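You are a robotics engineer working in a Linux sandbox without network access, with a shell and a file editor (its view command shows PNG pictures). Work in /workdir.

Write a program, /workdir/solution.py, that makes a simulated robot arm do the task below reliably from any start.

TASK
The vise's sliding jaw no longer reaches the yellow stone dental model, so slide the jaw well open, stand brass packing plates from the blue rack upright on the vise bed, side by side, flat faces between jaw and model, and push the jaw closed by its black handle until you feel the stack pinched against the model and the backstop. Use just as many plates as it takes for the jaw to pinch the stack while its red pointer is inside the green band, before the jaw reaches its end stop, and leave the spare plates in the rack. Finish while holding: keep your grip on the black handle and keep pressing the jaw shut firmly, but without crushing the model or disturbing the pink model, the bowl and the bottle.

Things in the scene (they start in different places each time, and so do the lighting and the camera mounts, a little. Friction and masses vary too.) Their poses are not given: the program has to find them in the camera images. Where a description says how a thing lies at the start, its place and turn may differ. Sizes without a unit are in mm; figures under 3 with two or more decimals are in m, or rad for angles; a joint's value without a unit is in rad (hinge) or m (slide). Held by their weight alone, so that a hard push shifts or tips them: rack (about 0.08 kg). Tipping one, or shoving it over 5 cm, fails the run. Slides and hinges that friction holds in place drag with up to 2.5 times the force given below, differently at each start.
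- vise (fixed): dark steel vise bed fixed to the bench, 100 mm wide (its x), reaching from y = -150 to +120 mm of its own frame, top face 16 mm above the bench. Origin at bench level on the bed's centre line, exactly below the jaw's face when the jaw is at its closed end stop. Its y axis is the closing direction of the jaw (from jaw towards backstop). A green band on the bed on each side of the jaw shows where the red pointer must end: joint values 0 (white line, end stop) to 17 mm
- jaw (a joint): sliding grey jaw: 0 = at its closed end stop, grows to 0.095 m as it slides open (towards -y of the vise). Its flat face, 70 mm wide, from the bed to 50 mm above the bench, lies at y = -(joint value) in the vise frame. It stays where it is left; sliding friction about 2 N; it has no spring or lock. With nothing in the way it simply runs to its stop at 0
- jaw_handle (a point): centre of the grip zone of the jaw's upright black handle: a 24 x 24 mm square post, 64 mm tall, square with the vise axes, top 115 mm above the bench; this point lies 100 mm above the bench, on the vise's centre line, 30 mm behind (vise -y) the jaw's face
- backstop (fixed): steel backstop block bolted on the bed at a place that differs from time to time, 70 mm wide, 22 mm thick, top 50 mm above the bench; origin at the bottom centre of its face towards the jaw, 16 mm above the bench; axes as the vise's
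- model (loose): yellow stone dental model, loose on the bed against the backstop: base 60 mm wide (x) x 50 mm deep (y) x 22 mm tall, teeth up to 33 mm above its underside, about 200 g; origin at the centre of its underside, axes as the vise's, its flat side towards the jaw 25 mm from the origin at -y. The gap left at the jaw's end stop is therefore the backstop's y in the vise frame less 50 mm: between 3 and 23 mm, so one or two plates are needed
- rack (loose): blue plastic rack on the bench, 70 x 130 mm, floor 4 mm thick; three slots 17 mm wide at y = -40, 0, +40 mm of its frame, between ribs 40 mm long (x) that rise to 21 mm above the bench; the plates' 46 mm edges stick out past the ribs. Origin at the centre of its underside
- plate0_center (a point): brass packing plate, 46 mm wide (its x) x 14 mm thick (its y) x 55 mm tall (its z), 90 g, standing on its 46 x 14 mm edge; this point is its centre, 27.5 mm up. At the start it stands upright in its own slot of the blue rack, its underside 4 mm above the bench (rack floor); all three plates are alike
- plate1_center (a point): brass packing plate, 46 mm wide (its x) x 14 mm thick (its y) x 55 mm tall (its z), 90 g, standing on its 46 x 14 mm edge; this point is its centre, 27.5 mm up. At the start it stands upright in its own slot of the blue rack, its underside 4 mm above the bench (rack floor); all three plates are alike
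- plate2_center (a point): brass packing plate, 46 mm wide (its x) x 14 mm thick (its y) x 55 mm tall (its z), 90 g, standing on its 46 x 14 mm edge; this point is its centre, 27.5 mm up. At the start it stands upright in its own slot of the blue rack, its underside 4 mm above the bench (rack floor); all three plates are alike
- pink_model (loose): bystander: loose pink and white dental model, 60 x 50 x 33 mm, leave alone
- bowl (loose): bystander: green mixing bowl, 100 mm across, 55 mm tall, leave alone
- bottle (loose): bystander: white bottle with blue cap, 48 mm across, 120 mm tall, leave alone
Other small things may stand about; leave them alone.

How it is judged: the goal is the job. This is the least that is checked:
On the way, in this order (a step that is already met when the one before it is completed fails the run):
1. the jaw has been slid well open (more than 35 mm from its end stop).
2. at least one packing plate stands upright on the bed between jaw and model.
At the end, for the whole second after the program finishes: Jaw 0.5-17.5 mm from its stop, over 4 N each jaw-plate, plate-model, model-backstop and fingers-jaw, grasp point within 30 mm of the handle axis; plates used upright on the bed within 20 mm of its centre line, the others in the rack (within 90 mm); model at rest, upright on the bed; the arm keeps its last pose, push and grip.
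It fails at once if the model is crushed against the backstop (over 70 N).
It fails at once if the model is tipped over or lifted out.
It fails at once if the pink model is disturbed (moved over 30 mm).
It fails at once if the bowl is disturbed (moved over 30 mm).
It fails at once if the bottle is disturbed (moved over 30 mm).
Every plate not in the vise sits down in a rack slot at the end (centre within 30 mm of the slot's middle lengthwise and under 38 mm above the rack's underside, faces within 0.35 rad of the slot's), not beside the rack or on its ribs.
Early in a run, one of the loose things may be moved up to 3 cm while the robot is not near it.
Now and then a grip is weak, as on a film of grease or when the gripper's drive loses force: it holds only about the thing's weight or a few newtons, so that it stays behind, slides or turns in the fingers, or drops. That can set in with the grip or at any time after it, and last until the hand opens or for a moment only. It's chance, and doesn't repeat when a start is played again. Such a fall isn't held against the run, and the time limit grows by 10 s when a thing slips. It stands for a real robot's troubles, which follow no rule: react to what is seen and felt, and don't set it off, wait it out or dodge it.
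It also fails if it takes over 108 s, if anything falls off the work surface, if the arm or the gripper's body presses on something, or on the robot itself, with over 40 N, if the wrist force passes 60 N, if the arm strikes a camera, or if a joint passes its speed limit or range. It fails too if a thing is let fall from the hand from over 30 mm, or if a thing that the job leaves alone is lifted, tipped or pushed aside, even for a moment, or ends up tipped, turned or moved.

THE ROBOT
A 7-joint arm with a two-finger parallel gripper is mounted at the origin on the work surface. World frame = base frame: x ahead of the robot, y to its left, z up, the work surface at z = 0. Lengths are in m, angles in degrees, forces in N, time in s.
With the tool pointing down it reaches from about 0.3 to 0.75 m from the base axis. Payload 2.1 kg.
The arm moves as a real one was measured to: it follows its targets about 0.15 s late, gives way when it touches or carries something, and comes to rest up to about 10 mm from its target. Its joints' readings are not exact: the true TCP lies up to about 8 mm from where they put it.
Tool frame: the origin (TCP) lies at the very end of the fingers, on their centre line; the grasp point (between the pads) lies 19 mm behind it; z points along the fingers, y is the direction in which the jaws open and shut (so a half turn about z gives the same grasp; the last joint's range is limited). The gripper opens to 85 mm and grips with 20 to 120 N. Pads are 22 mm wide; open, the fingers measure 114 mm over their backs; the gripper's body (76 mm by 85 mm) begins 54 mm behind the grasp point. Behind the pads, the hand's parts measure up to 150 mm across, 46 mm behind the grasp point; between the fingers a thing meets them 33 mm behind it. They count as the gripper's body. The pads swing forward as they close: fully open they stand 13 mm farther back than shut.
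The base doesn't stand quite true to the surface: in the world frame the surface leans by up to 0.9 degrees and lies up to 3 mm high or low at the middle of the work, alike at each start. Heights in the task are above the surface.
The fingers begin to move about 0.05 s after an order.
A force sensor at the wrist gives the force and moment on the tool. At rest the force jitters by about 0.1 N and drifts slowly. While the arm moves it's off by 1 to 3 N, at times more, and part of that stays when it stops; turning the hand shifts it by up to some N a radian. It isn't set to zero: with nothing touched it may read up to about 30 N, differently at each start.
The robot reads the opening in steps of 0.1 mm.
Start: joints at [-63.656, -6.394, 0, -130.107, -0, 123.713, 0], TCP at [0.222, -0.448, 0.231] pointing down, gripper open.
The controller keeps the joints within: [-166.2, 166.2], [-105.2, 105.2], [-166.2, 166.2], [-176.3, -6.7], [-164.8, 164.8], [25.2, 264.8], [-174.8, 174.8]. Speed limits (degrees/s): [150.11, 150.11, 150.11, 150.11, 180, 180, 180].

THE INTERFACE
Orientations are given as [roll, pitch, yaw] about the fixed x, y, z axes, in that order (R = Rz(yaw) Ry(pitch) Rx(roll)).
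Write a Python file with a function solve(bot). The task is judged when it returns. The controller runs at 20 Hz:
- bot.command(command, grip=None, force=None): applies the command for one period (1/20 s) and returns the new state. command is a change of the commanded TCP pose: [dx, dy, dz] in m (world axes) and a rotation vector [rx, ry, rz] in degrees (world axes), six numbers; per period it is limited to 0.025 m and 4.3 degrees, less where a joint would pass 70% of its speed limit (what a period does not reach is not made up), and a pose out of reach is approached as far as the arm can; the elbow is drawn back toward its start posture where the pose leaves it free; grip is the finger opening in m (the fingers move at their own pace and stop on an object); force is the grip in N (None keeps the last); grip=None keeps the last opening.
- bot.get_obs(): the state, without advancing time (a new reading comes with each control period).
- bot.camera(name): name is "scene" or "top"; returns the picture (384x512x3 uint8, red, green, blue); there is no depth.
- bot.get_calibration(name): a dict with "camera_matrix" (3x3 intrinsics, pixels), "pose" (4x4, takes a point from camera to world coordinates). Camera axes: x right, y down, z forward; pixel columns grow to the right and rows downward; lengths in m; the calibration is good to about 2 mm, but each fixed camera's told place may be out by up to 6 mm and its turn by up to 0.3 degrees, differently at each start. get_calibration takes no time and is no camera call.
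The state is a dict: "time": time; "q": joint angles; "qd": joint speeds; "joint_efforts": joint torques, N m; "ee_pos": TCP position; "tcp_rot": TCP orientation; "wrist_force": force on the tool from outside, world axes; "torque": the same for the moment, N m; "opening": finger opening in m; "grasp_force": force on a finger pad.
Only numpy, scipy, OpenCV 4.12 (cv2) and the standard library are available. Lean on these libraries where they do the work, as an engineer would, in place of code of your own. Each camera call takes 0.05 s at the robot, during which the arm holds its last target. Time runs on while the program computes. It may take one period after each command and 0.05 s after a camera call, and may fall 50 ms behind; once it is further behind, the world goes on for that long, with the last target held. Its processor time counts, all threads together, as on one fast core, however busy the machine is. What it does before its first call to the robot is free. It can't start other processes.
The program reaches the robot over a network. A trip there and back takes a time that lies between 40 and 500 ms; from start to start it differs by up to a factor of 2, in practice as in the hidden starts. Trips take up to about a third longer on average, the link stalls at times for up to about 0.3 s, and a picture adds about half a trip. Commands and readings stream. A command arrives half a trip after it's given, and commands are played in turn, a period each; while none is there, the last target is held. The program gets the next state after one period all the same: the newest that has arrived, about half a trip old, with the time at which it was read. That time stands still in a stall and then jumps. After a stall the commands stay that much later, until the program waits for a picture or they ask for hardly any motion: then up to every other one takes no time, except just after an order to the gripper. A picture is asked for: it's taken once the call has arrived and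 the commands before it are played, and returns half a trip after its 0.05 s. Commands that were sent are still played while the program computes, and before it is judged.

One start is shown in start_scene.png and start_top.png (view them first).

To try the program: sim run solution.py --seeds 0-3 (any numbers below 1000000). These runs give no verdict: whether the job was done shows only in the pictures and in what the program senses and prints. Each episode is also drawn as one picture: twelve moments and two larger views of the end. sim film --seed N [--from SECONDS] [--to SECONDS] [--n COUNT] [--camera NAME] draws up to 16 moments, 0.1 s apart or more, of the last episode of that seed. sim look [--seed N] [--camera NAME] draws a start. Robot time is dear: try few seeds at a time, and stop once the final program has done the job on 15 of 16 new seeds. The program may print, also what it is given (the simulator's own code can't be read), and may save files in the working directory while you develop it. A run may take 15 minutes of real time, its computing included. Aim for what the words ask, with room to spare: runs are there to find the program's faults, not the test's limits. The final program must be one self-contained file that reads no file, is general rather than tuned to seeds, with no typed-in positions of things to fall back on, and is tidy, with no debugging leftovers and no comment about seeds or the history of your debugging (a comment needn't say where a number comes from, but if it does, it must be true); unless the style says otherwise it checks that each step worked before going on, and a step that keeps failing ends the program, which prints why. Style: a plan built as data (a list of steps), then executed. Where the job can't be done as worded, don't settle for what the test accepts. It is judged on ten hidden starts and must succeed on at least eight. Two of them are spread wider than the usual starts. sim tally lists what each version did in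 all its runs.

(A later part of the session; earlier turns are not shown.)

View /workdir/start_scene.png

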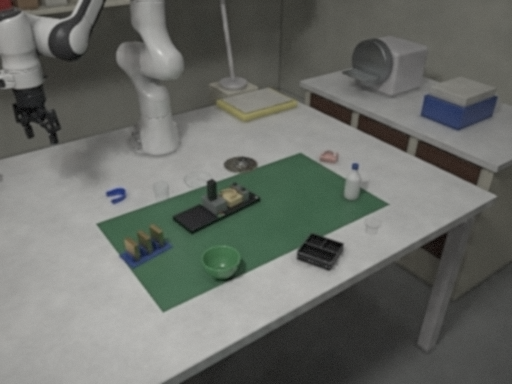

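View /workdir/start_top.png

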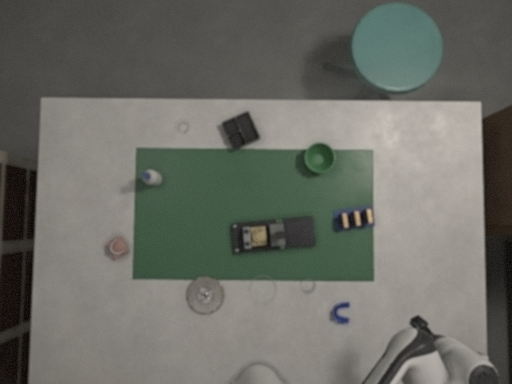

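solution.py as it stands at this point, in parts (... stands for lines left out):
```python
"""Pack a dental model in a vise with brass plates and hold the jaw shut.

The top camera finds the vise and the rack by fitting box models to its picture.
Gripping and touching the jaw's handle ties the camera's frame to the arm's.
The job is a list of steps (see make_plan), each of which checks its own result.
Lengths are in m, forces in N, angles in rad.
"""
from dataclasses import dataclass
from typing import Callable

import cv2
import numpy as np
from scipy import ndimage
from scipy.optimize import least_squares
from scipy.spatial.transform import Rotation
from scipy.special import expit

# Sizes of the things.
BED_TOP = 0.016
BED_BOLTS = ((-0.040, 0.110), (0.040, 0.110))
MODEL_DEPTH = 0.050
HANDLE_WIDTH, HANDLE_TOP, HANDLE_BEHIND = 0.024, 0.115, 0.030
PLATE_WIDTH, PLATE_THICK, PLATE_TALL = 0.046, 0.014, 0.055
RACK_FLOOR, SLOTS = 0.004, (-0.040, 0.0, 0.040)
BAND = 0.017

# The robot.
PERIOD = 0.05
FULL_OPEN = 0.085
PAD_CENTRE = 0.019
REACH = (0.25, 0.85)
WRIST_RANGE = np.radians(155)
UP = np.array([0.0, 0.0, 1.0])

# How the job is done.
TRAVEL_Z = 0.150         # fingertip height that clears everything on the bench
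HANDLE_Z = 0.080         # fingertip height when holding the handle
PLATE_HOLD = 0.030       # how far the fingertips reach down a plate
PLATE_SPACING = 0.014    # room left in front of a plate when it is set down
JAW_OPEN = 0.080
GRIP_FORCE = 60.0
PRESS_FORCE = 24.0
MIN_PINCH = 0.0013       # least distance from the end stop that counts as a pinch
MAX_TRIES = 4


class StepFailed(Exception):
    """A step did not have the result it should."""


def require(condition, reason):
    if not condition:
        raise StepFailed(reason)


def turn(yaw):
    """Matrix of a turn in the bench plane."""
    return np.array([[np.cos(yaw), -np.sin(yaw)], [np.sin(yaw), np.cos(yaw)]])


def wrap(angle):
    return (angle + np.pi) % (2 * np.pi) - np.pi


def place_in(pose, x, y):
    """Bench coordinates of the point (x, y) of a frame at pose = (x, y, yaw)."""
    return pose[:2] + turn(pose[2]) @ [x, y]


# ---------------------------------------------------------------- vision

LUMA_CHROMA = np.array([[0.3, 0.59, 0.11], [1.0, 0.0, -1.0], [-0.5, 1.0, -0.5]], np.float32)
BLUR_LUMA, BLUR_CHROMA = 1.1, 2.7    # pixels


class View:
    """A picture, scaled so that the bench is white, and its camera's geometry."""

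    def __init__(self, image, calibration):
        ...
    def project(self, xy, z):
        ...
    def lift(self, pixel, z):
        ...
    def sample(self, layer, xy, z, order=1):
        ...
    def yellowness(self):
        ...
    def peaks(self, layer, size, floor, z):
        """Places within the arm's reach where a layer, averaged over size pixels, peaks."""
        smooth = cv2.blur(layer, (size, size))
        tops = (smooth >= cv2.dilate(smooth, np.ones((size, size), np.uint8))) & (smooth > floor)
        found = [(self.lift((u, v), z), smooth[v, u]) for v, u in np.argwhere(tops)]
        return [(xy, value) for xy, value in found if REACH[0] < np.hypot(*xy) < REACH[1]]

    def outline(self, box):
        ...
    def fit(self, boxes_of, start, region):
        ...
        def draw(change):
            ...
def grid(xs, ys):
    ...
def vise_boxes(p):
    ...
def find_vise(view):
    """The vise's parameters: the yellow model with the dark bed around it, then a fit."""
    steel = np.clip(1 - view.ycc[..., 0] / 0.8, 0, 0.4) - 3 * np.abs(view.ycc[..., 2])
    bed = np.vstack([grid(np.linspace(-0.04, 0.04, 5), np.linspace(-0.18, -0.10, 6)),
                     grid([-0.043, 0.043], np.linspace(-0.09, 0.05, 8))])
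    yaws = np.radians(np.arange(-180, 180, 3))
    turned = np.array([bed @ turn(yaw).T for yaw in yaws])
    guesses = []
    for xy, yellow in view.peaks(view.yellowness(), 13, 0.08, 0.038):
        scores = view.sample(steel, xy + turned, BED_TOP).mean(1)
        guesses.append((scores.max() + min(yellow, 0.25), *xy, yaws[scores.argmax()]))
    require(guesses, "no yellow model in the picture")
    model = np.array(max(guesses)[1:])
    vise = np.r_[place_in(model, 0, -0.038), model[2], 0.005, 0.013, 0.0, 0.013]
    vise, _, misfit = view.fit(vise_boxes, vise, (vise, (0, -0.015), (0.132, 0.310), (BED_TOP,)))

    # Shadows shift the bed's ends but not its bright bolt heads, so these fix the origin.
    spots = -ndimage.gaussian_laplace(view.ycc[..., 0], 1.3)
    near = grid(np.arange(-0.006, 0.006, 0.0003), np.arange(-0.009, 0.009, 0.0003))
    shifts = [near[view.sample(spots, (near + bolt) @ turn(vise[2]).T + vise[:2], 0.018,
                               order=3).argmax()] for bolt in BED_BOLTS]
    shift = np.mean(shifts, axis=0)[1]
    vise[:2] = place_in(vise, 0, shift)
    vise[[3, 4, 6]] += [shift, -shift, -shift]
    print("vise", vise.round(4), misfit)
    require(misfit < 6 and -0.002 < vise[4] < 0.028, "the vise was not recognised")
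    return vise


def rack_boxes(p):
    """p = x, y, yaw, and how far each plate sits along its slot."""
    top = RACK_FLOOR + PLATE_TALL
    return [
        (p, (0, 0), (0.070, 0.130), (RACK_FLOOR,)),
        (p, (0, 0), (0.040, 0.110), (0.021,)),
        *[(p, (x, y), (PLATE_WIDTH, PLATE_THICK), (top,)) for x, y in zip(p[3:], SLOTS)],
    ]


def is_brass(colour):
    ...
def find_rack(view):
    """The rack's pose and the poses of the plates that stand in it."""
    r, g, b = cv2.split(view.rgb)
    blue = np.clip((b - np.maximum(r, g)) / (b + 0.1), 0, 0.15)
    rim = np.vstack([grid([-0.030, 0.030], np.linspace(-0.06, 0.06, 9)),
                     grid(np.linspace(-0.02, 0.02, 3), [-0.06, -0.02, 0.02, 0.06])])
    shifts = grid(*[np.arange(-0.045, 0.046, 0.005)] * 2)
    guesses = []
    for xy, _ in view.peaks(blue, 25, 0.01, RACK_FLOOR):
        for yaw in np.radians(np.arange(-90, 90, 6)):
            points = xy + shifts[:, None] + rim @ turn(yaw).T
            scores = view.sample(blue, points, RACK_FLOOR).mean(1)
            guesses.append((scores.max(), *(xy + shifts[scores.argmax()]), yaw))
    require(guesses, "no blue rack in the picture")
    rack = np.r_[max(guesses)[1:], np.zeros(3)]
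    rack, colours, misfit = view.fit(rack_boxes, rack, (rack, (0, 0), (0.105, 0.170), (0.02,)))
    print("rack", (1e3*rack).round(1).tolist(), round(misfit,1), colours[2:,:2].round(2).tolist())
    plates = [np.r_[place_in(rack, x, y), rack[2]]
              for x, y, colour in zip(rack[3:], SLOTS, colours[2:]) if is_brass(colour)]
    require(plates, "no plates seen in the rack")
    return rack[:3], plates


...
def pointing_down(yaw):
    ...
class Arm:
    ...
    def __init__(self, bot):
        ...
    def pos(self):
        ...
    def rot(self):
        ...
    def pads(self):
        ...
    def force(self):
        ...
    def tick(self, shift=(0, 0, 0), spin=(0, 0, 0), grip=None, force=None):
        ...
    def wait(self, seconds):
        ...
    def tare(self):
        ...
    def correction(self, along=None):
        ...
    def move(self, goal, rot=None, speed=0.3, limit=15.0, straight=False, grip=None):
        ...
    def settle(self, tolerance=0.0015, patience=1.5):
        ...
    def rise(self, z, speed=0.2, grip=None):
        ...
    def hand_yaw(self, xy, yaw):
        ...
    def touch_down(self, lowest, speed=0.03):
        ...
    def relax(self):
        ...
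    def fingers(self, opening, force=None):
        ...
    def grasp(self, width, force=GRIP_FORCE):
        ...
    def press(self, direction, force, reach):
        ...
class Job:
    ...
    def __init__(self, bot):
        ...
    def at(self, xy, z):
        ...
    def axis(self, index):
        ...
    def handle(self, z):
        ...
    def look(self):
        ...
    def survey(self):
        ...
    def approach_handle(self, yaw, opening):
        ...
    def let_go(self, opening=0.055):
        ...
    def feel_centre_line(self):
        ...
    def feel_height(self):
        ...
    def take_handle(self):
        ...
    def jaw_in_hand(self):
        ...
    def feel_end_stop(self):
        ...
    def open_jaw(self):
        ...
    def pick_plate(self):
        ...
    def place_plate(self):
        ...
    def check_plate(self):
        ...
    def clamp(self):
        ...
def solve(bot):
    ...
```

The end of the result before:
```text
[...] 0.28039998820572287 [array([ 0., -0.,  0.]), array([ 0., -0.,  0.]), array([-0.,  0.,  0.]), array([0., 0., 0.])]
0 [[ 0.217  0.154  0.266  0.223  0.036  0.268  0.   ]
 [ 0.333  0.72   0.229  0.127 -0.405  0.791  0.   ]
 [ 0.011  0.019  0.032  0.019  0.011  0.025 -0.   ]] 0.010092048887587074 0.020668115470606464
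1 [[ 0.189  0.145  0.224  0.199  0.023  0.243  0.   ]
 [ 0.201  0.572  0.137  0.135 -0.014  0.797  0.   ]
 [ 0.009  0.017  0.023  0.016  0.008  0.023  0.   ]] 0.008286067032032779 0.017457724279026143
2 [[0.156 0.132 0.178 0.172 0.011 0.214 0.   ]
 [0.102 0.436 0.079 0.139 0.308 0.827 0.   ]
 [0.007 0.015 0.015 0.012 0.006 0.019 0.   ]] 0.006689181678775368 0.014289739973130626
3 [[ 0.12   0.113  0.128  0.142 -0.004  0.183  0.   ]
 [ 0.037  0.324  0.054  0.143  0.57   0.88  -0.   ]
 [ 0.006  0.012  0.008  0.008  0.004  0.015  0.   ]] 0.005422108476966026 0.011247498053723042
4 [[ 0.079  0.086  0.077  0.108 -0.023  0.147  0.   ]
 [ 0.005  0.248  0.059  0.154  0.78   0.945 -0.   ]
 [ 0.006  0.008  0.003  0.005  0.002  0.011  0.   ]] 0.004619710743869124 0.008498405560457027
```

```bash
cd /workdir; python3 - <<'E'
s=open('solution.py').read()
a=s.index("    rim = np.vstack(");b=s.index('    require(guesses, "no blue')
s=s[:a]+'''    brass = np.clip(view.yellowness(), 0, 0.15)
    floor = grid([-0.028, 0.028], np.linspace(-0.058, 0.058, 7))
    beside = np.vstack([grid([-0.047, 0.047], [-0.05, 0, 0.05]), grid([-0.02, 0.02], [-0.077, 0.077])])
    cues = [(blue, floor, RACK_FLOOR, 1.0), (blue, beside, RACK_FLOOR, -1.0),
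            (brass, grid([-0.016, 0, 0.016], SLOTS), RACK_FLOOR + PLATE_TALL, 1.0)]
    shifts = grid(*[np.arange(-0.048, 0.049, 0.004)] * 2)
    guesses = []
    for xy, _ in sorted(view.peaks(blue, 25, 0.01, RACK_FLOOR), key=lambda peak: -peak[1])[:3]:
        for yaw in np.radians(np.arange(-90, 90, 6)):
            scores = sum(weight * view.sample(layer, xy + shifts[:, None] + points @ turn(yaw).T, z).mean(1)
                         for layer, points, z, weight in cues)
            guesses.append((scores.max(), *(xy + shifts[scores.argmax()]), yaw))
'''+s[b:]
s=s.replace("round(misfit,1), colours","round(misfit,1), round(max(guesses)[0],2), colours")
open('solution.py','w').write(s)
E
cat > t4.py <<'E'
from solution import *
import pickle,time,glob,sys
for f in sorted(glob.glob('data/r*.pkl'))[int(sys.argv[1]):]:
    I,L=pickle.load(open(f,'rb'));T=np.array([l['time'] for l in L])
    for nm,im,cal,t in I:
        if t>1 and L[min(np.searchsorted(T,t),len(L)-1)]['ee_pos'][1]<0 or nm!='top':continue
        t0=time.process_time();print(f[6:9],'%5.1f'%t,end=' ')
        try: find_rack(View(im,cal))
        except StepFailed as e: print(e)
print(time.process_time()-t0)
E
OMP_NUM_THREADS=1 OPENBLAS_NUM_THREADS=1 python3 t4.py 0
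```

```text
000   0.2 rack [482.9, -109.5, 781.0, 3.4, 3.8, 1.5] 0.8 0.22 [[0.68, 0.32], [0.68, 0.37], [0.78, 0.39]]
000  20.3 rack [483.2, -109.4, 779.7, 4.2, 5.2, 1.2] 1.6 0.23 [[0.93, 0.46], [0.88, 0.47], [0.87, 0.41]]
001   0.1 rack [577.0, -223.3, -289.2, 1.3, 1.1, 2.6] 1.6 0.24 [[0.73, 0.44], [0.72, 0.45], [0.71, 0.39]]
001  17.9 rack [577.5, -223.4, -288.9, 0.1, -0.9, 0.6] 0.7 0.23 [[0.63, 0.33], [0.61, 0.36], [0.6, 0.33]]
001  35.3 rack [577.5, -223.2, -287.2, -0.6, -1.7, 2.6] 0.7 0.19 [[0.54, 0.3], [0.58, 0.35], [0.29, -0.27]]
002   0.2 rack [561.4, -299.5, 325.0, 0.8, -1.3, -0.2] 1.8 0.27 [[0.85, 0.46], [0.88, 0.45], [0.91, 0.4]]
002  19.5 rack [561.6, -299.6, 327.3, 0.4, -2.0, -0.6] 1.3 0.24 [[0.67, 0.33], [0.69, 0.34], [0.65, 0.31]]
003   0.2 rack [435.7, -156.1, -155.5, -1.0, 0.1, -0.6] 1.7 0.25 [[0.72, 0.45], [0.79, 0.47], [0.81, 0.42]]
003  17.5 rack [435.8, -156.1, -155.6, -1.2, -0.1, -0.7] 1.6 0.25 [[0.72, 0.45], [0.76, 0.46], [0.79, 0.41]]
004   0.2 rack [593.7, -181.5, -383.6, 1.9, 0.6, 1.8] 0.9 0.22 [[0.7, 0.47], [0.7, 0.49], [0.7, 0.45]]
005   0.2 rack [509.0, -248.1, 84.8, -0.7, -1.4, 1.8] 1.4 0.26 [[0.78, 0.5], [0.78, 0.47], [0.8, 0.42]]
005  17.5 rack [509.2, -248.1, 88.4, -1.6, -1.1, 1.9] 1.3 0.26 [[0.76, 0.49], [0.71, 0.43], [0.76, 0.41]]
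005  34.3 rack [509.8, -250.5, 90.6, -0.7, -0.3, 5.4] 1.2 0.22 [[0.73, 0.51], [0.78, 0.48], [0.33, -0.32]]
006   0.2 rack [471.1, -287.7, -316.3, 0.1, -1.2, -1.5] 1.2 0.25 [[0.87, 0.39], [0.82, 0.41], [0.73, 0.33]]
006  19.6 rack [471.0, -287.6, -316.7, 0.9, 0.0, -0.3] 2.4 0.26 [[1.0, 0.42], [0.98, 0.45], [0.93, 0.41]]
007   0.2 rack [416.6, -241.7, 279.8, 0.2, -2.8, -0.9] 1.0 0.22 [[0.72, 0.45], [0.7, 0.43], [0.75, 0.46]]
007  18.5 rack [416.7, -241.6, 283.0, -0.0, -3.0, -1.1] 1.4 0.22 [[0.7, 0.42], [0.66, 0.41], [0.71, 0.45]]
007  35.5 rack [418.1, -245.7, 303.1, -0.4, -2.9, 10.5] 1.4 0.19 [[0.67, 0.41], [0.69, 0.44], [0.39, -0.35]]
008   0.2 rack [643.1, -248.9, -694.7, -0.6, -2.0, 0.2] 0.5 0.21 [[0.71, 0.33], [0.77, 0.41], [0.73, 0.36]]
008  19.2 rack [642.9, -248.5, -696.1, -0.4, -0.9, 1.1] 1.0 0.22 [[0.94, 0.43], [0.91, 0.49], [0.78, 0.39]]
008  36.8 rack [643.3, -248.2, -685.5, -10.3, -1.4, 0.6] 1.0 0.2 [[0.47, -0.25], [0.89, 0.47], [0.75, 0.41]]
009   0.2 rack [629.3, -261.6, -410.9, 2.3, 2.7, 2.8] 1.4 0.21 [[0.76, 0.45], [0.75, 0.44], [0.72, 0.38]]
009  19.3 rack [629.0, -261.3, -408.7, 2.2, 1.7, 2.8] 0.7 0.18 [[0.57, 0.31], [0.56, 0.32], [0.55, 0.28]]
009  37.3 rack [629.0, -261.1, -402.9, 1.7, -13.5, 3.5] 0.9 0.17 [[0.6, 0.34], [0.33, -0.25], [0.54, 0.31]]
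0.2185004880000001
```

```bash
cd /workdir; cp solution.py v1.py; python3 - <<'E'
s=open('solution.py').read()
head=s[:s.index("def rack_boxes")]
head=head.replace("from dataclasses import dataclass\n","from collections import Counter\nfrom dataclasses import dataclass\n")
a=head.index("# Sizes of the things.");b=head.index("class StepFailed")
head=head[:a]+'''# Sizes of the things.
BED_TOP = 0.016
BED_BOLTS = ((-0.040, 0.110), (0.040, 0.110))
MODEL_DEPTH = 0.050
HANDLE_WIDTH, HANDLE_TOP, HANDLE_BEHIND = 0.024, 0.115, 0.030
PLATE_WIDTH, PLATE_THICK, PLATE_TALL = 0.046, 0.014, 0.055
RACK_FLOOR, RACK_RIBS, SLOTS = 0.004, 0.021, (-0.040, 0.0, 0.040)
BAND = 0.017
STANCES = {    # length and width of a plate's top face, and its height
    "upright": (PLATE_WIDTH, PLATE_THICK, PLATE_TALL),
    "on edge": (PLATE_TALL, PLATE_THICK, PLATE_WIDTH),
    "flat": (PLATE_TALL, PLATE_WIDTH, PLATE_THICK),
}

# The robot.
PERIOD = 0.05
FULL_OPEN = 0.085
FULL_GRIP = 120.0
PAD_CENTRE = 0.019
REACH = (0.25, 0.85)
WRIST_RANGE = np.radians(155)
LEAD_DOWN = (0.007, -0.003)     # outward and upward lead that joint friction takes going down
LEAD_UP = (-0.008, 0.006)       # the same going up
UP = np.array([0.0, 0.0, 1.0])

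# How the job is done.
TRAVEL_Z = 0.165         # fingertip height at which a carried plate clears the handle
HANDLE_Z = 0.080         # fingertip height when holding the handle
PLATE_HOLD = 0.030       # how far the fingertips reach down a plate
PLATE_SPACING = 0.014    # room left in front of a plate when it is set down
JAW_OPEN = 0.080
GRIP_FORCE = 60.0
PRESS_FORCE = 24.0
MIN_PINCH = 0.0012       # least distance from the end stop that counts as a pinch
ONE_PLATE_GAP = 0.0133   # up to this gap, as seen, one plate is tried first
SCOOP_TILT = np.radians(30)     # lean of the hand as it grips a fallen plate
MAX_TRIES = 4


'''+head[b:]
head=head.replace('''

# ---------------------------------------------------------------- vision
''','''

def seen_from(pose, xy):
    """The inverse of place_in."""
    return (xy - pose[:2]) @ turn(pose[2])


def bearing(xy):
    return np.arctan2(xy[1], xy[0])


# ---------------------------------------------------------------- vision
''')
head=head.replace('''    print("vise", vise.round(4), misfit)\n''','')
body='''def find_jaw(view, vise):
    """How far the jaw is open: where its grey top flanks the black handle."""
    openings = np.arange(-0.004, 0.100, 0.001)
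    cues = [(grid([-0.027, 0.027], np.linspace(-0.040, -0.005, 6)), 0.050, 1.0),
            (grid([-0.027, 0.027], [-0.050, -0.054]), 0.050, -0.5),
            (grid([-0.005, 0.005], [-0.035, -0.025]), 0.090, -0.5)]
    scores = 0
    for points, z, weight in cues:
        slid = points - openings[:, None, None] * [0, 1]
        scores += weight * view.sample(view.ycc[..., 0], slid @ turn(vise[2]).T + vise[:2], z).mean(1)
    return openings[scores.argmax()]


@dataclass
class Plate:
    pose: np.ndarray    # x, y, and the yaw of its top face's long side
    base: float         # height of what it rests on
    stance: str = "upright"

    def box(self):
        length, width, height = STANCES[self.stance]
        return self.pose, (0, 0), (length, width), (self.base + height,)


def rack_boxes(p):
    """p = x, y, yaw, and how far each plate sits along its slot."""
    top = RACK_FLOOR + PLATE_TALL
    return [
        (p, (0, 0), (0.070, 0.130), (RACK_FLOOR,)),
        (p, (0, 0), (0.040, 0.110), (RACK_RIBS,)),
        *[(p, (x, y), (PLATE_WIDTH, PLATE_THICK), (top,)) for x, y in zip(p[3:], SLOTS)],
    ]


def is_brass(colour):
    _, red_minus_blue, _ = colour
    return red_minus_blue > 0.08


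def find_rack(view):
    """The rack's parameters and the plates that stand in it."""
    r, g, b = cv2.split(view.rgb)
    blue = np.clip((b - np.maximum(r, g)) / (b + 0.1), 0, 0.15)
    brass = np.clip(view.yellowness(), 0, 0.15)
    beside = np.vstack([grid([-0.047, 0.047], [-0.05, 0, 0.05]),
                        grid([-0.02, 0.02], [-0.077, 0.077])])
    cues = [(blue, grid([-0.028, 0.028], np.linspace(-0.058, 0.058, 7)), RACK_FLOOR, 1.0),
            (blue, beside, RACK_FLOOR, -1.0),
            (brass, grid([-0.016, 0, 0.016], SLOTS), RACK_FLOOR + PLATE_TALL, 1.0)]
    shifts = grid(*[np.arange(-0.048, 0.049, 0.004)] * 2)[:, None]
    guesses = []
    for xy, _ in view.peaks(blue, 25, 0.01, RACK_FLOOR)[:3]:
        for yaw in np.radians(np.arange(-90, 90, 6)):
            scores = sum(weight * view.sample(layer, xy + shifts + points @ turn(yaw).T, z).mean(1)
                         for layer, points, z, weight in cues)
            guesses.append((scores.max(), *(xy + shifts[scores.argmax(), 0]), yaw))
    require(guesses, "no blue rack in the picture")
    rack = np.r_[max(guesses)[1:], np.zeros(3)]
    rack, colours, _ = view.fit(rack_boxes, rack, (rack, (0, 0), (0.105, 0.170), (RACK_RIBS,)))
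    return rack, [Plate(np.r_[place_in(rack, x, y), rack[2]], RACK_FLOOR)
                  for x, y, colour in zip(rack[3:], SLOTS, colours[2:]) if is_brass(colour)]


def on_bed(vise, xy):
    x, y = seen_from(vise, xy)
    return abs(x) < 0.050 and -0.150 < y < 0.120


def find_moved_plates(view, first_view, vise, rack, count):
    """Up to count plates outside the rack: brass that the first picture does not show."""
    z = 0.050
    fresh = view.yellowness() - cv2.dilate(np.maximum(first_view.yellowness(), 0), np.ones((3, 3)))
    spots = []
    for xy, _ in view.peaks(fresh, 5, 0.05, z):
        in_rack = (np.abs(seen_from(rack, xy)) < (0.030, 0.055)).all()
        if not in_rack and all(np.linalg.norm(xy - other) > 0.018 for other in spots):
            spots.append(xy)
    scenery = vise_boxes(vise) + rack_boxes(rack)
    plates = []
    for index, xy in enumerate(spots[:count + 2]):
        if len(plates) == count:
            break
        if any(np.linalg.norm(view.project(xy, z) - view.outline(plate.box()).mean(0)) < 6
               for plate in plates):
            continue
        others = [plate.box() for plate in plates]
        others += [(np.r_[other, vise[2]], (0, 0), (PLATE_WIDTH, PLATE_THICK), (z,))
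                   for other in spots[index + 1:count] if np.linalg.norm(other - xy) > 0.024]
        yaws = np.radians(np.arange(0, 180, 10))
        line = grid(np.linspace(-0.02, 0.02, 9), [0])
        yaw = max(yaws, key=lambda a: view.sample(fresh, xy + line @ turn(a).T, z).mean())
        top, colours, _ = view.fit(lambda p: scenery + others + [(p, (0, 0), np.abs(p[3:]), (z,))],
                                   np.r_[xy, yaw, 0.048, 0.020],
                                   (np.r_[xy, yaw], (0, 0), (0.105, 0.105), (z,)))
        size = np.abs(top[3:])
        if size[1] > size[0]:
            size, top[2] = size[::-1], top[2] + np.pi / 2
        misses = {name: np.linalg.norm(size - face[:2]) for name, face in STANCES.items()}
        stance = min(misses, key=misses.get)
        print("   blob", (size * 1e3).round(1), stance, colours[-1].round(2))
        if is_brass(colours[-1]) and misses[stance] < 0.018:
            base = BED_TOP if on_bed(vise, top[:2]) else 0.0
            centre = view.lift(view.project(top[:2], z), base + STANCES[stance][2])
            plates.append(Plate(np.r_[centre, top[2]], base, stance))
    return plates


def free_room(view):
    """For every pixel, the distance in pixels to the outline of the nearest thing."""
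    smooth = cv2.GaussianBlur(np.clip(200 * view.rgb, 0, 255), None, 1.0).astype(np.uint8)
    return cv2.distanceTransform(255 - cv2.Canny(smooth, 15, 30), cv2.DIST_L2, 3)


# ---------------------------------------------------------------- arm

def hand(yaw, tilt):
    """Orientation of a downward hand whose body leans by tilt towards the direction yaw."""
    return Rotation.from_euler("xyz", [np.pi, tilt, yaw])


def ease(seconds):
    """The shares of a smooth move that fall to each control period."""
    u = np.linspace(0, 1, int(seconds / PERIOD) + 2)
    return np.diff(3 * u ** 2 - 2 * u ** 3)


class Arm:
    """Smooth, force-guarded moves. Feedback takes out the arm's sag and friction."""

    def __init__(self, bot):
        self.bot = bot
        self.state = bot.get_obs()
        self.target = self.pos               # where the controller was told to go
        self.aim = self.pos                  # where the fingertips should be
        self.lead = np.zeros(3)              # the part of the target that is for friction
        self.yaw, self.tilt = np.radians(self.state["tcp_rot"][2]), 0.0
        self.zero = np.array(self.state["wrist_force"])
        self.held = None                     # opening of the fingers on the thing in hand

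    @property
    def pos(self):
        return np.array(self.state["ee_pos"])

    @property
    def rot(self):
        return Rotation.from_euler("xyz", self.state["tcp_rot"], degrees=True)

    @property
    def pads(self):
        return self.pos - self.rot.apply(UP) * PAD_CENTRE

    @property
    def force(self):
        return self.state["wrist_force"] - self.zero

    @property
    def grip_is_firm(self):
        return self.state["grasp_force"] > 15.0

    def tick(self, shift=(0, 0, 0), spin=(0, 0, 0), grip=None, force=None):
        """One control period. Tightens a sagging grip, and fails if the grip is lost."""
        if self.held and not self.grip_is_firm:
            grip, force = 0.0, FULL_GRIP
        self.state = self.bot.command([*shift, *np.degrees(spin)], grip, force)
        self.target = self.target + shift
        if self.held and abs(self.state["opening"] - self.held) > 0.005:
            self.held = None
            raise StepFailed("the grip was lost")

    def wait(self, seconds):
        """Hold still; returns the mean force reading."""
        readings, end = [], self.state["time"] + seconds
        while self.state["time"] < end:
            self.tick()
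            readings.append(self.state["wrist_force"])
        return np.mean(readings, axis=0)

    def tare(self):
        self.zero = self.wait(0.12)

    def steer(self):
        """One period's share of the sideways error."""
        return 0.08 * np.clip(self.aim - self.pos, -0.01, 0.01) * [1, 1, 0]

    def shift_lead(self, lead):
        """One period's step towards a lead, given as (outward, upward)."""
        wanted = np.r_[lead[0] * self.aim[:2] / np.hypot(*self.aim[:2]), lead[1]]
        step = 0.5 * (wanted - self.lead)
        self.lead = self.lead + step
        return step

    def move(self, goal, yaw=None, tilt=None, speed=0.3, limit=15.0, grip=None):
        """Glide to a pose, turning the wrist within its range."""
        path = np.asarray(goal) - self.aim
        yaw_by = 0.0 if yaw is None else bearing(goal) + wrap(yaw - bearing(goal)) - self.yaw
        tilt_by = 0.0 if tilt is None else tilt - self.tilt
        length = np.linalg.norm(path)
        before = self.force
        for share in ease(max(length / speed, np.hypot(yaw_by, 1.6 * tilt_by) / 0.95,
                              1.8 * np.sqrt(length), 0.2)):
            was = hand(self.yaw, self.tilt)
            self.aim = self.aim + share * path
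            self.yaw, self.tilt = self.yaw + share * yaw_by, self.tilt + share * tilt_by
            spin = (hand(self.yaw, self.tilt) * was.inv()).as_rotvec()
            self.tick(share * path + self.shift_lead((0, 0)), spin, grip)
            require(np.linalg.norm(self.force - before) < limit, "the hand ran into something")

    def vertical(self, z, speed=0.15, limit=12.0):
        """Go straight up or down."""
        rise = z - self.aim[2]
        before = self.force
        for share in ease(max(abs(rise) / speed, 2.8 * np.sqrt(abs(rise)))):
            self.aim = self.aim + share * rise * UP
            self.tick(share * rise * UP + self.steer()
                      + self.shift_lead(LEAD_UP if rise > 0 else LEAD_DOWN))
            require(np.linalg.norm(self.force - before) < limit, "the hand ran into something")

    def rise(self, z, speed=0.2):
        if self.aim[2] < z:
            self.vertical(z, speed, limit=30.0)

    def settle(self, tolerance=0.002):
        """Let the arm catch up, then steer until it is above the right place."""
        for count in range(int(2.0 / PERIOD)):
            twist = (hand(self.yaw, self.tilt) * self.rot.inv()).as_rotvec()
            askew = count > 6 and np.linalg.norm(twist) > 0.04
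            if count > 6 and not askew and np.hypot(*(self.aim - self.pos)[:2]) < tolerance:
                break
            self.tick(self.steer(), 0.08 * askew * np.clip(twist, -0.2, 0.2))
        require(np.linalg.norm(self.aim - self.pos) < 0.015, "the arm cannot reach its place")

    def wrist_yaw(self, xy, yaw):
        """yaw or its half turn: the nearer one that the wrist can take above xy."""
        now = self.yaw - bearing(self.aim)
        options = [a for a in (yaw, yaw + np.pi) if abs(wrap(a - bearing(xy))) < WRIST_RANGE]
        return min(options, key=lambda a: abs(wrap(a - bearing(xy)) - now))

    def touch_down(self, lowest, speed=0.03):
        """Lower the hand until it rests lightly on something; returns the fingertips' height."""
        self.tare()
        while self.force[2] < 3.5:
            require(self.pos[2] > lowest and self.aim[2] > lowest - 0.03, "nothing to touch")
            self.aim = self.aim - UP * speed * PERIOD
            self.tick(self.steer() + self.shift_lead(LEAD_DOWN) - UP * speed * PERIOD)
        height = self.pos[2]
        for share in ease(0.2) * (height - self.aim[2]):
            self.aim = self.aim + share * UP
            self.tick(share * UP)
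        return min(height, self.pos[2])

    def yield_to_contact(self):
        """Accept where the hand has been pushed to, and stop pulling against that."""
        self.aim, self.lead = self.target, np.zeros(3)
        self.move(self.pos, limit=np.inf)

    def fingers(self, opening, force=None):
        """Order the fingers and wait until they stand still."""
        self.held = None
        self.tick(grip=opening, force=force)
        start = still_since = self.state["time"]
        last = self.state["opening"]
        while abs(last - opening) > 0.002 and self.state["time"] < start + 2.0:
            self.tick()
            if abs(self.state["opening"] - last) > 0.0003:
                last, still_since = self.state["opening"], self.state["time"]
            if self.state["time"] > max(still_since + 0.15, start + 0.6):
                break

    def grasp(self, width, force=GRIP_FORCE):
        self.fingers(0.0, force)
        opening = self.state["opening"]
        require(abs(opening - width) < 0.003, f"the fingers closed to {1000 * opening:.1f} mm")
        require(self.grip_is_firm, "the grip is weak")
        self.held = opening

    def press(self, direction, force, reach):
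        """Slide along a direction until the thing in hand resists steadily with a force."""
        start, recent = self.target, []
        for _ in range(int(12 / PERIOD)):
            missing = force + self.force @ direction
            recent = recent[-7:] + [(missing, self.pads @ direction)]
            errors, places = np.array(recent).T
            if len(recent) == 8 and np.abs(errors).max() < 3.0 and np.ptp(places) < 0.0003:
                require(self.grip_is_firm, "the grip is weak")
                return
            require((self.target - start) @ direction < reach, "nothing resists the push")
            self.tick(direction * np.clip(1e-4 * missing, -0.002, 0.002))
        raise StepFailed("the push does not come to rest")


# ---------------------------------------------------------------- the job

class Job:
    """What is known of the scene, and the actions that the plan's steps call."""

    def __init__(self, bot):
        self.bot = bot
        self.arm = Arm(bot)
        self.first_view = self.view = None
        self.vise = None            # parameters of vise_boxes, as the camera sees them
        self.offset = np.zeros(3)   # from the camera's frame to the arm's
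        self.stop = None            # the pads' place along the vise at the jaw's end stop
        self.racked = []            # plates in the rack
        self.stack = []             # plates that stand as they should in the vise
        self.strays = []            # plates anywhere else
        self.tries = 0              # how often the current step has failed

    def at(self, xy, z):
        """Where the arm finds a point that the camera sees."""
        return np.r_[xy[:2], z] + self.offset

    def level(self, z):
        return z + self.offset[2]

    def axis(self, index):
        return np.r_[turn(self.vise[2])[:, index], 0]

    def handle(self, z):
        return self.at(place_in(self.vise, 0, -self.vise[3] - HANDLE_BEHIND), z)

    def jaw_in_hand(self):
        return self.stop - self.arm.pads @ self.axis(1)

    def plate_in_hand(self):
        return self.arm.held is not None and abs(self.arm.held - HANDLE_WIDTH) > 0.005

    def fallen(self):
        return [plate for plate in self.strays if plate.stance != "upright"]

    def hover(self, xy, yaw, z, tilt=0.0, grip=None, speed=0.3):
        """Travel to above xy and come down to a height at which nothing is touched yet."""
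        arm = self.arm
        arm.rise(self.level(HANDLE_TOP + 0.02))
        arm.move(self.at(xy, TRAVEL_Z), yaw, tilt, speed, grip=grip)
        arm.wait(0.2)
        arm.vertical(self.level(z))
        arm.settle()

    def let_go(self, opening):
        self.arm.held = None
        self.arm.yield_to_contact()
        self.arm.fingers(opening)

    def back_off(self):
        """After a failed step: keep a plate that is still held, let go of all else, go up."""
        arm = self.arm
        if self.plate_in_hand():
            arm.yield_to_contact()
        else:
            self.let_go(max(0.066, arm.state["opening"]))
        arm.rise(self.level(TRAVEL_Z), speed=0.1)

    # Looking

    def take_picture(self):
        self.view = View(self.bot.camera("top"), self.bot.get_calibration("top"))

    def survey(self):
        self.take_picture()
        self.first_view, self.vise = self.view, find_vise(self.view)
        rack, self.racked = find_rack(self.view)
        require(len(self.racked) == len(SLOTS), "the rack with its plates was not recognised")
        self.side = np.sign(bearing(self.vise) - bearing(rack))
        gap = (self.vise[4] + self.vise[6]) / 2
        print(f"the gap at the end stop looks {1000 * gap:.1f} mm wide")
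        return make_plan(1 if gap < ONE_PLATE_GAP else 2)

    def look_from_aside(self):
        """Take a picture with the arm beyond the vise, clear of both vise and rack."""
        arm = self.arm
        away = bearing(self.vise) + self.side * (0.55 + 0.12 * self.tries)
        arm.rise(self.level(HANDLE_TOP + 0.02))
        arm.move(np.r_[turn(away) @ [0.42, 0], TRAVEL_Z + 0.03],
                 arm.yaw + away - bearing(arm.aim), 0.0, speed=0.35)
        arm.wait(0.1)
        self.take_picture()

    def count_plates(self, expected):
        """Find all plates, and check that as many as expected stand in the vise."""
        self.look_from_aside()
        rack, self.racked = find_rack(self.view)
        missing = len(SLOTS) - len(self.racked)
        moved = find_moved_plates(self.view, self.first_view, self.vise, rack, missing)
        self.stack = [plate for plate in moved if self.stands_in_gap(plate)]
        self.strays = [plate for plate in moved if not self.stands_in_gap(plate)]
        print("   rack", (rack*1e3).round(1), "jaw", self.vise[3], find_jaw(self.view, self.vise), [(p.stance, (seen_from(self.vise, p.pose[:2])*1e3).round(1), round(np.degrees(wrap(2*(p.pose[2]-self.vise[2]))/2))) for p in moved])
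        require(len(self.stack) >= expected, "the plate does not stand in the vise")

    def stands_in_gap(self, plate):
        x, y = seen_from(self.vise, plate.pose[:2])
        return (plate.stance == "upright" and abs(x) < 0.014 and -self.vise[3] < y < self.vise[6]
                and abs(np.sin(plate.pose[2] - self.vise[2])) < 0.35)

    # The jaw

    def reach_for_handle(self, xy, yaw, opening):
        self.hover(xy, yaw, HANDLE_TOP + 0.012, grip=opening)
        self.arm.vertical(self.level(HANDLE_Z))
        self.arm.settle(0.003)
        self.arm.tare()

    def feel_centre_line(self):
        """Grip the handle from its sides: the hand is drawn onto the vise's centre line."""
        arm, across = self.arm, self.axis(0)
        search = (0.0, 0.0, 0.014, -0.014)[self.tries]
        xy = place_in(self.vise, 0, search - self.vise[3] - HANDLE_BEHIND)
        self.reach_for_handle(xy, arm.wrist_yaw(xy, self.vise[2] - np.pi / 2), FULL_OPEN)
        arm.grasp(HANDLE_WIDTH, 30.0)
        self.offset += across * ((arm.pads - self.handle(0)) @ across)
        self.let_go(0.050)

    def feel_height(self):
        """Touch the handle's top with the closed fingers."""
        arm = self.arm
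        arm.rise(HANDLE_TOP + 0.028)
        arm.fingers(0.0, 20.0)
        self.offset[2] = arm.touch_down(HANDLE_TOP - 0.02) - HANDLE_TOP
        arm.rise(self.level(HANDLE_TOP + 0.02))

    def take_handle(self):
        """Grip the handle from front and back, so that pushing does not rely on friction."""
        if self.jaw_unsure:
            self.look_from_aside()
            self.vise[3] = find_jaw(self.view, self.vise)
        self.jaw_unsure = True
        yaw = bearing(self.vise) + wrap(2 * (self.vise[2] - bearing(self.vise))) / 2
        xy = place_in(self.vise, 0, -self.vise[3] - HANDLE_BEHIND)
        self.reach_for_handle(xy, yaw, 0.075 if self.stop is None else 0.060)
        self.arm.grasp(HANDLE_WIDTH)

    def feel_end_stop(self):
        """Push the empty jaw home: all later openings are measured from here."""
        along = self.axis(1)
        self.arm.press(along, PRESS_FORCE, self.vise[3] + 0.08)
        self.vise[3] = 0.0
        error = (self.arm.pads - self.handle(0)) @ along
        require(abs(error) < 0.025, "the jaw stopped short of its end stop")
        self.stop = self.arm.pads @ along
        self.offset += along * error
        print("   offset", (self.offset*1e3).round(1))

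    def open_jaw(self):
        arm = self.arm
        arm.aim, arm.lead = arm.target, np.zeros(3)
        arm.move(arm.pos - self.axis(1) * (JAW_OPEN + 0.006 - self.jaw_in_hand()),
                 speed=0.07, limit=50.0)
        arm.wait(0.35)
        self.vise[3] = self.jaw_in_hand()
        require(self.vise[3] > JAW_OPEN - 0.012, "the jaw did not slide open")
        self.let_go(0.055)
        self.jaw_unsure = False

    def clamp(self):
        """Push the jaw shut and keep pressing. If it gets to its end stop, add a plate."""
        self.arm.press(self.axis(1), PRESS_FORCE, self.vise[3] + 0.08)
        jaw = self.jaw_in_hand()
        if jaw < MIN_PINCH and len(self.stack) == 1:
            print("one plate is not enough")
            return [Step("open the jaw again", Job.open_jaw, back=2), *packing_steps(1, 2)]
        require(MIN_PINCH <= jaw < BAND, f"the jaw stops at {1000 * jaw:.1f} mm, outside the band")
        print(f"holding {len(self.stack)} plate(s) pinched, the jaw {1000 * jaw:.1f} mm from its "
              f"stop, with {-self.arm.force @ self.axis(1):.0f} N")
        return []

    # The plates

    def stand_plate_up(self):
        """Grip a fallen plate near one end, turn it upright and set it on a free patch."""
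        arm, view = self.arm, self.view
        plate, room = self.fallen()[0], free_room(view)

        def room_behind(xy, yaw, distances):
            return view.sample(room, xy + np.outer(distances, turn(yaw)[:, 0]), 0.0)

        def lean_score(yaw):
            body = place_in(np.r_[plate.pose[:2], yaw], 0.07, 0)
            to_handle = np.linalg.norm(body - self.handle(0)[:2])
            return room_behind(plate.pose[:2], yaw, [0.06, 0.08, 0.10]).sum() - 100 * (to_handle < 0.09)

        if not self.plate_in_hand():
            end = max((plate.pose[2], plate.pose[2] + np.pi), key=lean_score)
            yaw = arm.wrist_yaw(plate.pose, end)
            self.flip = np.sign(np.cos(yaw - end))
            width = STANCES[plate.stance][1]
            self.hover(place_in(np.r_[plate.pose[:2], end], 0.010, 0), yaw, plate.base + 0.065,
                       self.flip * SCOOP_TILT, grip=width + 0.026)
            arm.vertical(self.level(plate.base + 0.020), speed=0.05, limit=6.0)
            height = arm.touch_down(self.level(plate.base - 0.020))
            print("   scoop", height - self.level(plate.base))
            require(height < self.level(plate.base + 0.008), "the fingers landed on something")
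            arm.vertical(height + 0.005)
            arm.grasp(width)
            arm.rise(self.level(plate.base + 0.04), speed=0.05)

        bearings = bearing(self.vise) - self.side * np.arange(0.0, 0.8, 0.04)
        patches = [(turn(a) @ [radius, 0], a + side) for a in bearings
                   for radius in np.arange(0.44, 0.65, 0.02) for side in (-np.pi / 2, np.pi / 2)]
        xy, lean = max(patches, key=lambda p: room_behind(*p, [-0.01, 0.04, 0.08, 0.12]).min())
        yaw = lean + np.pi if self.flip > 0 else lean
        print("   patch", xy, np.degrees(lean), room_behind(xy, lean, [-0.01, 0.04, 0.08, 0.12]))
        arm.rise(self.level(TRAVEL_Z))
        arm.move(self.at(xy, TRAVEL_Z), yaw, 0.0)
        self.hover(xy, yaw, 0.065, self.flip * (SCOOP_TILT - np.pi / 2))
        print("   stood", arm.touch_down(self.level(0.015)) - self.level(0))
        arm.fingers(arm.held + 0.030)
        self.count_plates(0)
        require(not self.fallen(), "the plate fell over again")

    def pick_plate(self):
        """Take a plate by its edges: a stray one if there is any, else the rack's nearest."""
        arm = self.arm
        require(len(self.racked + self.stack + self.strays) == len(SLOTS), "a plate is missing")
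        plate = min(self.strays or self.racked, key=lambda p: np.hypot(*p.pose[:2]))
        top = plate.base + PLATE_TALL
        self.hover(plate.pose, arm.wrist_yaw(plate.pose, plate.pose[2] + np.pi / 2), top + 0.015,
                   grip=0.072)
        arm.vertical(self.level(top - PLATE_HOLD), speed=0.06, limit=6.0)
        arm.settle()
        arm.grasp(PLATE_WIDTH)
        arm.rise(self.level(top), speed=0.05)
        arm.rise(self.level(TRAVEL_Z))

    def place_plate(self):
        """Stand the plate on the bed, a little short of the model or of the plate before it."""
        arm = self.arm
        front = min([self.vise[6]] + [seen_from(self.vise, plate.pose[:2])[1] - PLATE_THICK / 2
                                      for plate in self.stack])
        xy = place_in(self.vise, 0, front - PLATE_SPACING - PLATE_THICK / 2)
        standing = BED_TOP + PLATE_TALL - PLATE_HOLD
        self.hover(xy, arm.wrist_yaw(xy, self.vise[2] + np.pi / 2), standing + 0.06, speed=0.25)
        arm.vertical(self.level(standing + 0.028), limit=8.0)
        height = arm.touch_down(self.level(standing - 0.02))
        print("   placed", round(1e3 * (height - self.level(standing)), 1), ((arm.pos - arm.aim)*1e3).round(1))
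        arm.fingers(0.068)


# ---------------------------------------------------------------- the plan

@dataclass
class Step:
    name: str
    action: Callable                       # takes the job; may return steps to do next
    back: int = 0                          # how many steps to go back after a failure
    needed: Callable = lambda job: True


def packing_steps(present, wanted):
    """From an open jaw with `present` plates in it to holding `wanted` plates pinched."""
    steps = [Step("find the plates", lambda job: job.count_plates(0),
                  needed=lambda job: not job.plate_in_hand())]
    for n in range(present + 1, wanted + 1):
        def lacking(job, n=n):
            return len(job.stack) < n

        steps += [
            Step("stand a fallen plate up", Job.stand_plate_up, back=1, needed=Job.fallen),
            Step(f"pick plate {n}", Job.pick_plate, back=2,
                 needed=lambda job, n=n: len(job.stack) < n and not job.plate_in_hand()),
            Step(f"place plate {n}", Job.place_plate, back=3, needed=Job.plate_in_hand),
            Step(f"check plate {n}", lambda job, n=n: job.count_plates(n), back=3,
                 needed=lambda job: not job.plate_in_hand()),
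        ]
    return steps + [Step("take the handle to close", Job.take_handle),
                    Step("press the jaw shut", Job.clamp, back=1)]


def make_plan(plates):
    return [
        Step("feel the centre line", Job.feel_centre_line),
        Step("feel the handle's height", Job.feel_height),
        Step("take the handle to open", Job.take_handle),
        Step("feel the end stop", Job.feel_end_stop, back=1, needed=lambda job: job.stop is None),
        Step("open the jaw", Job.open_jaw, back=2),
        *packing_steps(0, plates),
    ]


def execute(job, plan):
    """Do the steps in turn. A failed step is tried again; one that keeps failing ends the run."""
    failures, index, shaken = Counter(), 0, False
    while index < len(plan):
        step = plan[index]
        job.tries = failures[step.name]
        try:
            if shaken:
                job.back_off()
                shaken = False
            if step.needed(job):
                plan[index + 1:index + 1] = step.action(job) or []
                print("  ", round(job.arm.state["time"], 1), step.name)
            index += 1
        except StepFailed as reason:
            failures[step.name] += 1
            print(f"'{step.name}' failed at {job.arm.state['time']:.1f} s: {reason}")
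            if failures[step.name] == MAX_TRIES:
                print(f"giving up: '{step.name}' failed {MAX_TRIES} times")
                return
            index -= step.back
            shaken = True


def solve(bot):
    execute(Job(bot), [Step("survey the bench", Job.survey)])
'''
body=body.replace("        self.tries = 0 ","        self.side = 1.0             # sign of the arm's swing from the rack to the vise\n        self.jaw_unsure = False     # the hand may have moved the jaw to an unknown place\n        self.flip = 1.0\n        self.tries = 0 ")
head=head.replace("""        return [(xy, value) for xy, value in found if""","""        found.sort(key=lambda peak: -peak[1])
        return [(xy, value) for xy, value in found if""").replace("averaged over size pixels, peaks.","blurred over size pixels, peaks; best first.")
open('solution.py','w').write(head+body)
E
cat > t5.py <<'E'
from solution import *
import pickle,time,glob,sys
np.set_printoptions(suppress=True,linewidth=200)
for f in sorted(glob.glob('data/r*.pkl'))[int(sys.argv[1]):]:
    I,L=pickle.load(open(f,'rb'));T=np.array([l['time'] for l in L])
    v0=View(*I[0][1:3]);vise=find_vise(v0);rack,_=find_rack(v0);print(f,vise[3].round(4),find_jaw(v0,vise).round(3))
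    for nm,im,cal,t in I[1:]:
        if abs(bearing(L[min(np.searchsorted(T,t),len(L)-1)]['ee_pos'])-bearing(vise))<.4:continue
        v=View(im,cal);vise[3]=find_jaw(v,vise);t0=time.process_time()
        P=find_moved_plates(v,v0,vise,rack,2)
        print(' %5.1f'%t,vise[3].round(3),[(p.stance,(seen_from(vise,p.pose[:2])*1e3).round(1),round(np.degrees(wrap(2*(p.pose[2]-vise[2]))/2))) for p in P],round(time.process_time()-t0,2))
E
OMP_NUM_THREADS=1 OPENBLAS_NUM_THREADS=1 python3 t5.py 0
```

```text
data/r000.pkl 0.0057 0.006
   blob [46.1 13.2] upright [0.68 0.39 0.02]
  34.5 0.079 [('upright', array([  3.9, -10.2]), 0)] 0.2
data/r001.pkl 0.0068 0.009
   blob [47.1 13.9] upright [1.05 0.58 0.04]
  34.3 0.079 [('upright', array([  3.3, -12.2]), -1)] 0.21
   blob [46.9 13.8] upright [1.06 0.58 0.03]
   blob [46.9 14.3] upright [0.97 0.51 0.03]
  51.6 0.079 [('upright', array([  3.4, -12.2]), -1), ('upright', array([  3.2, -40.8]), -1)] 0.33
data/r002.pkl 0.0115 0.014
data/r003.pkl 0.0064 0.008
  19.4 0.081 [] 0.0
   blob [47.8 12.7] upright [0.83 0.45 0.01]
  33.4 0.083 [('upright', array([  4.8, -11.7]), 0)] 0.14
data/r004.pkl 0.0058 0.005
  21.9 0.076 [] 0.0
   blob [47.6 12.6] upright [ 0.7   0.39 -0.01]
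  36.6 0.076 [('upright', array([  3.5, -15.2]), 0)] 0.14
data/r005.pkl 0.0076 0.01
  19.2 0.08 [] 0.0
   blob [47.2 14.4] upright [0.9  0.51 0.02]
  33.3 0.08 [('upright', array([ 3.3, -7.3]), 0)] 0.13
   blob [47.2 14.2] upright [0.93 0.52 0.02]
  35.9 0.079 [('upright', array([ 3.5, -7.4]), 0)] 0.13
   blob [44.5 14.2] upright [0.9  0.49 0.01]
   blob [47.7 15.5] upright [0.85 0.46 0.02]
  49.8 0.08 [('upright', array([ 3.3, -7.9]), -1), ('upright', array([  2.6, -34.2]), -1)] 0.29
data/r006.pkl 0.0048 0.004
data/r007.pkl 0.0039 0.005
  20.1 0.078 [] 0.0
   blob [47.9 13.2] upright [0.89 0.47 0.04]
  34.3 0.077 [('upright', array([ 6. , -0.5]), 0)] 0.13
   blob [47.8 13.2] upright [0.92 0.49 0.04]
  37.1 0.077 [('upright', array([ 6. , -0.5]), 0)] 0.13
data/r008.pkl 0.0012 0.003
  20.7 0.077 [] 0.0
   blob [46.4 13. ] upright [0.67 0.33 0.02]
  35.7 0.077 [('upright', array([ 3.8, -8.6]), 1)] 0.13
   blob [46. 13.] upright [0.67 0.34 0.02]
  38.2 0.078 [('upright', array([ 3.8, -8.6]), 0)] 0.12
   blob [48.2 13.4] upright [0.68 0.33 0.03]
   blob [46.6 13.3] upright [0.67 0.33 0.02]
  52.1 0.077 [('upright', array([  2.1, -37.6]), -1), ('upright', array([ 3.9, -8.7]), 0)] 0.29
data/r009.pkl 0.002 0.005
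  20.8 0.078 [] 0.0
   blob [48.1 15.5] upright [0.74 0.34 0.01]
  36.1 0.078 [('upright', array([ 6.2, -4.5]), -1)] 0.12
   blob [48.4 15.4] upright [0.74 0.34 0.01]
  38.9 0.078 [('upright', array([ 6.3, -4.4]), -1)] 0.11
   blob [48.  14.8] upright [0.75 0.35 0.  ]
   blob [49.3 14.4] upright [0.72 0.35 0.02]
  53.1 0.078 [('upright', array([ 6.2, -4.5]), -1), ('upright', array([  5.3, -33.3]), -2)] 0.25
```

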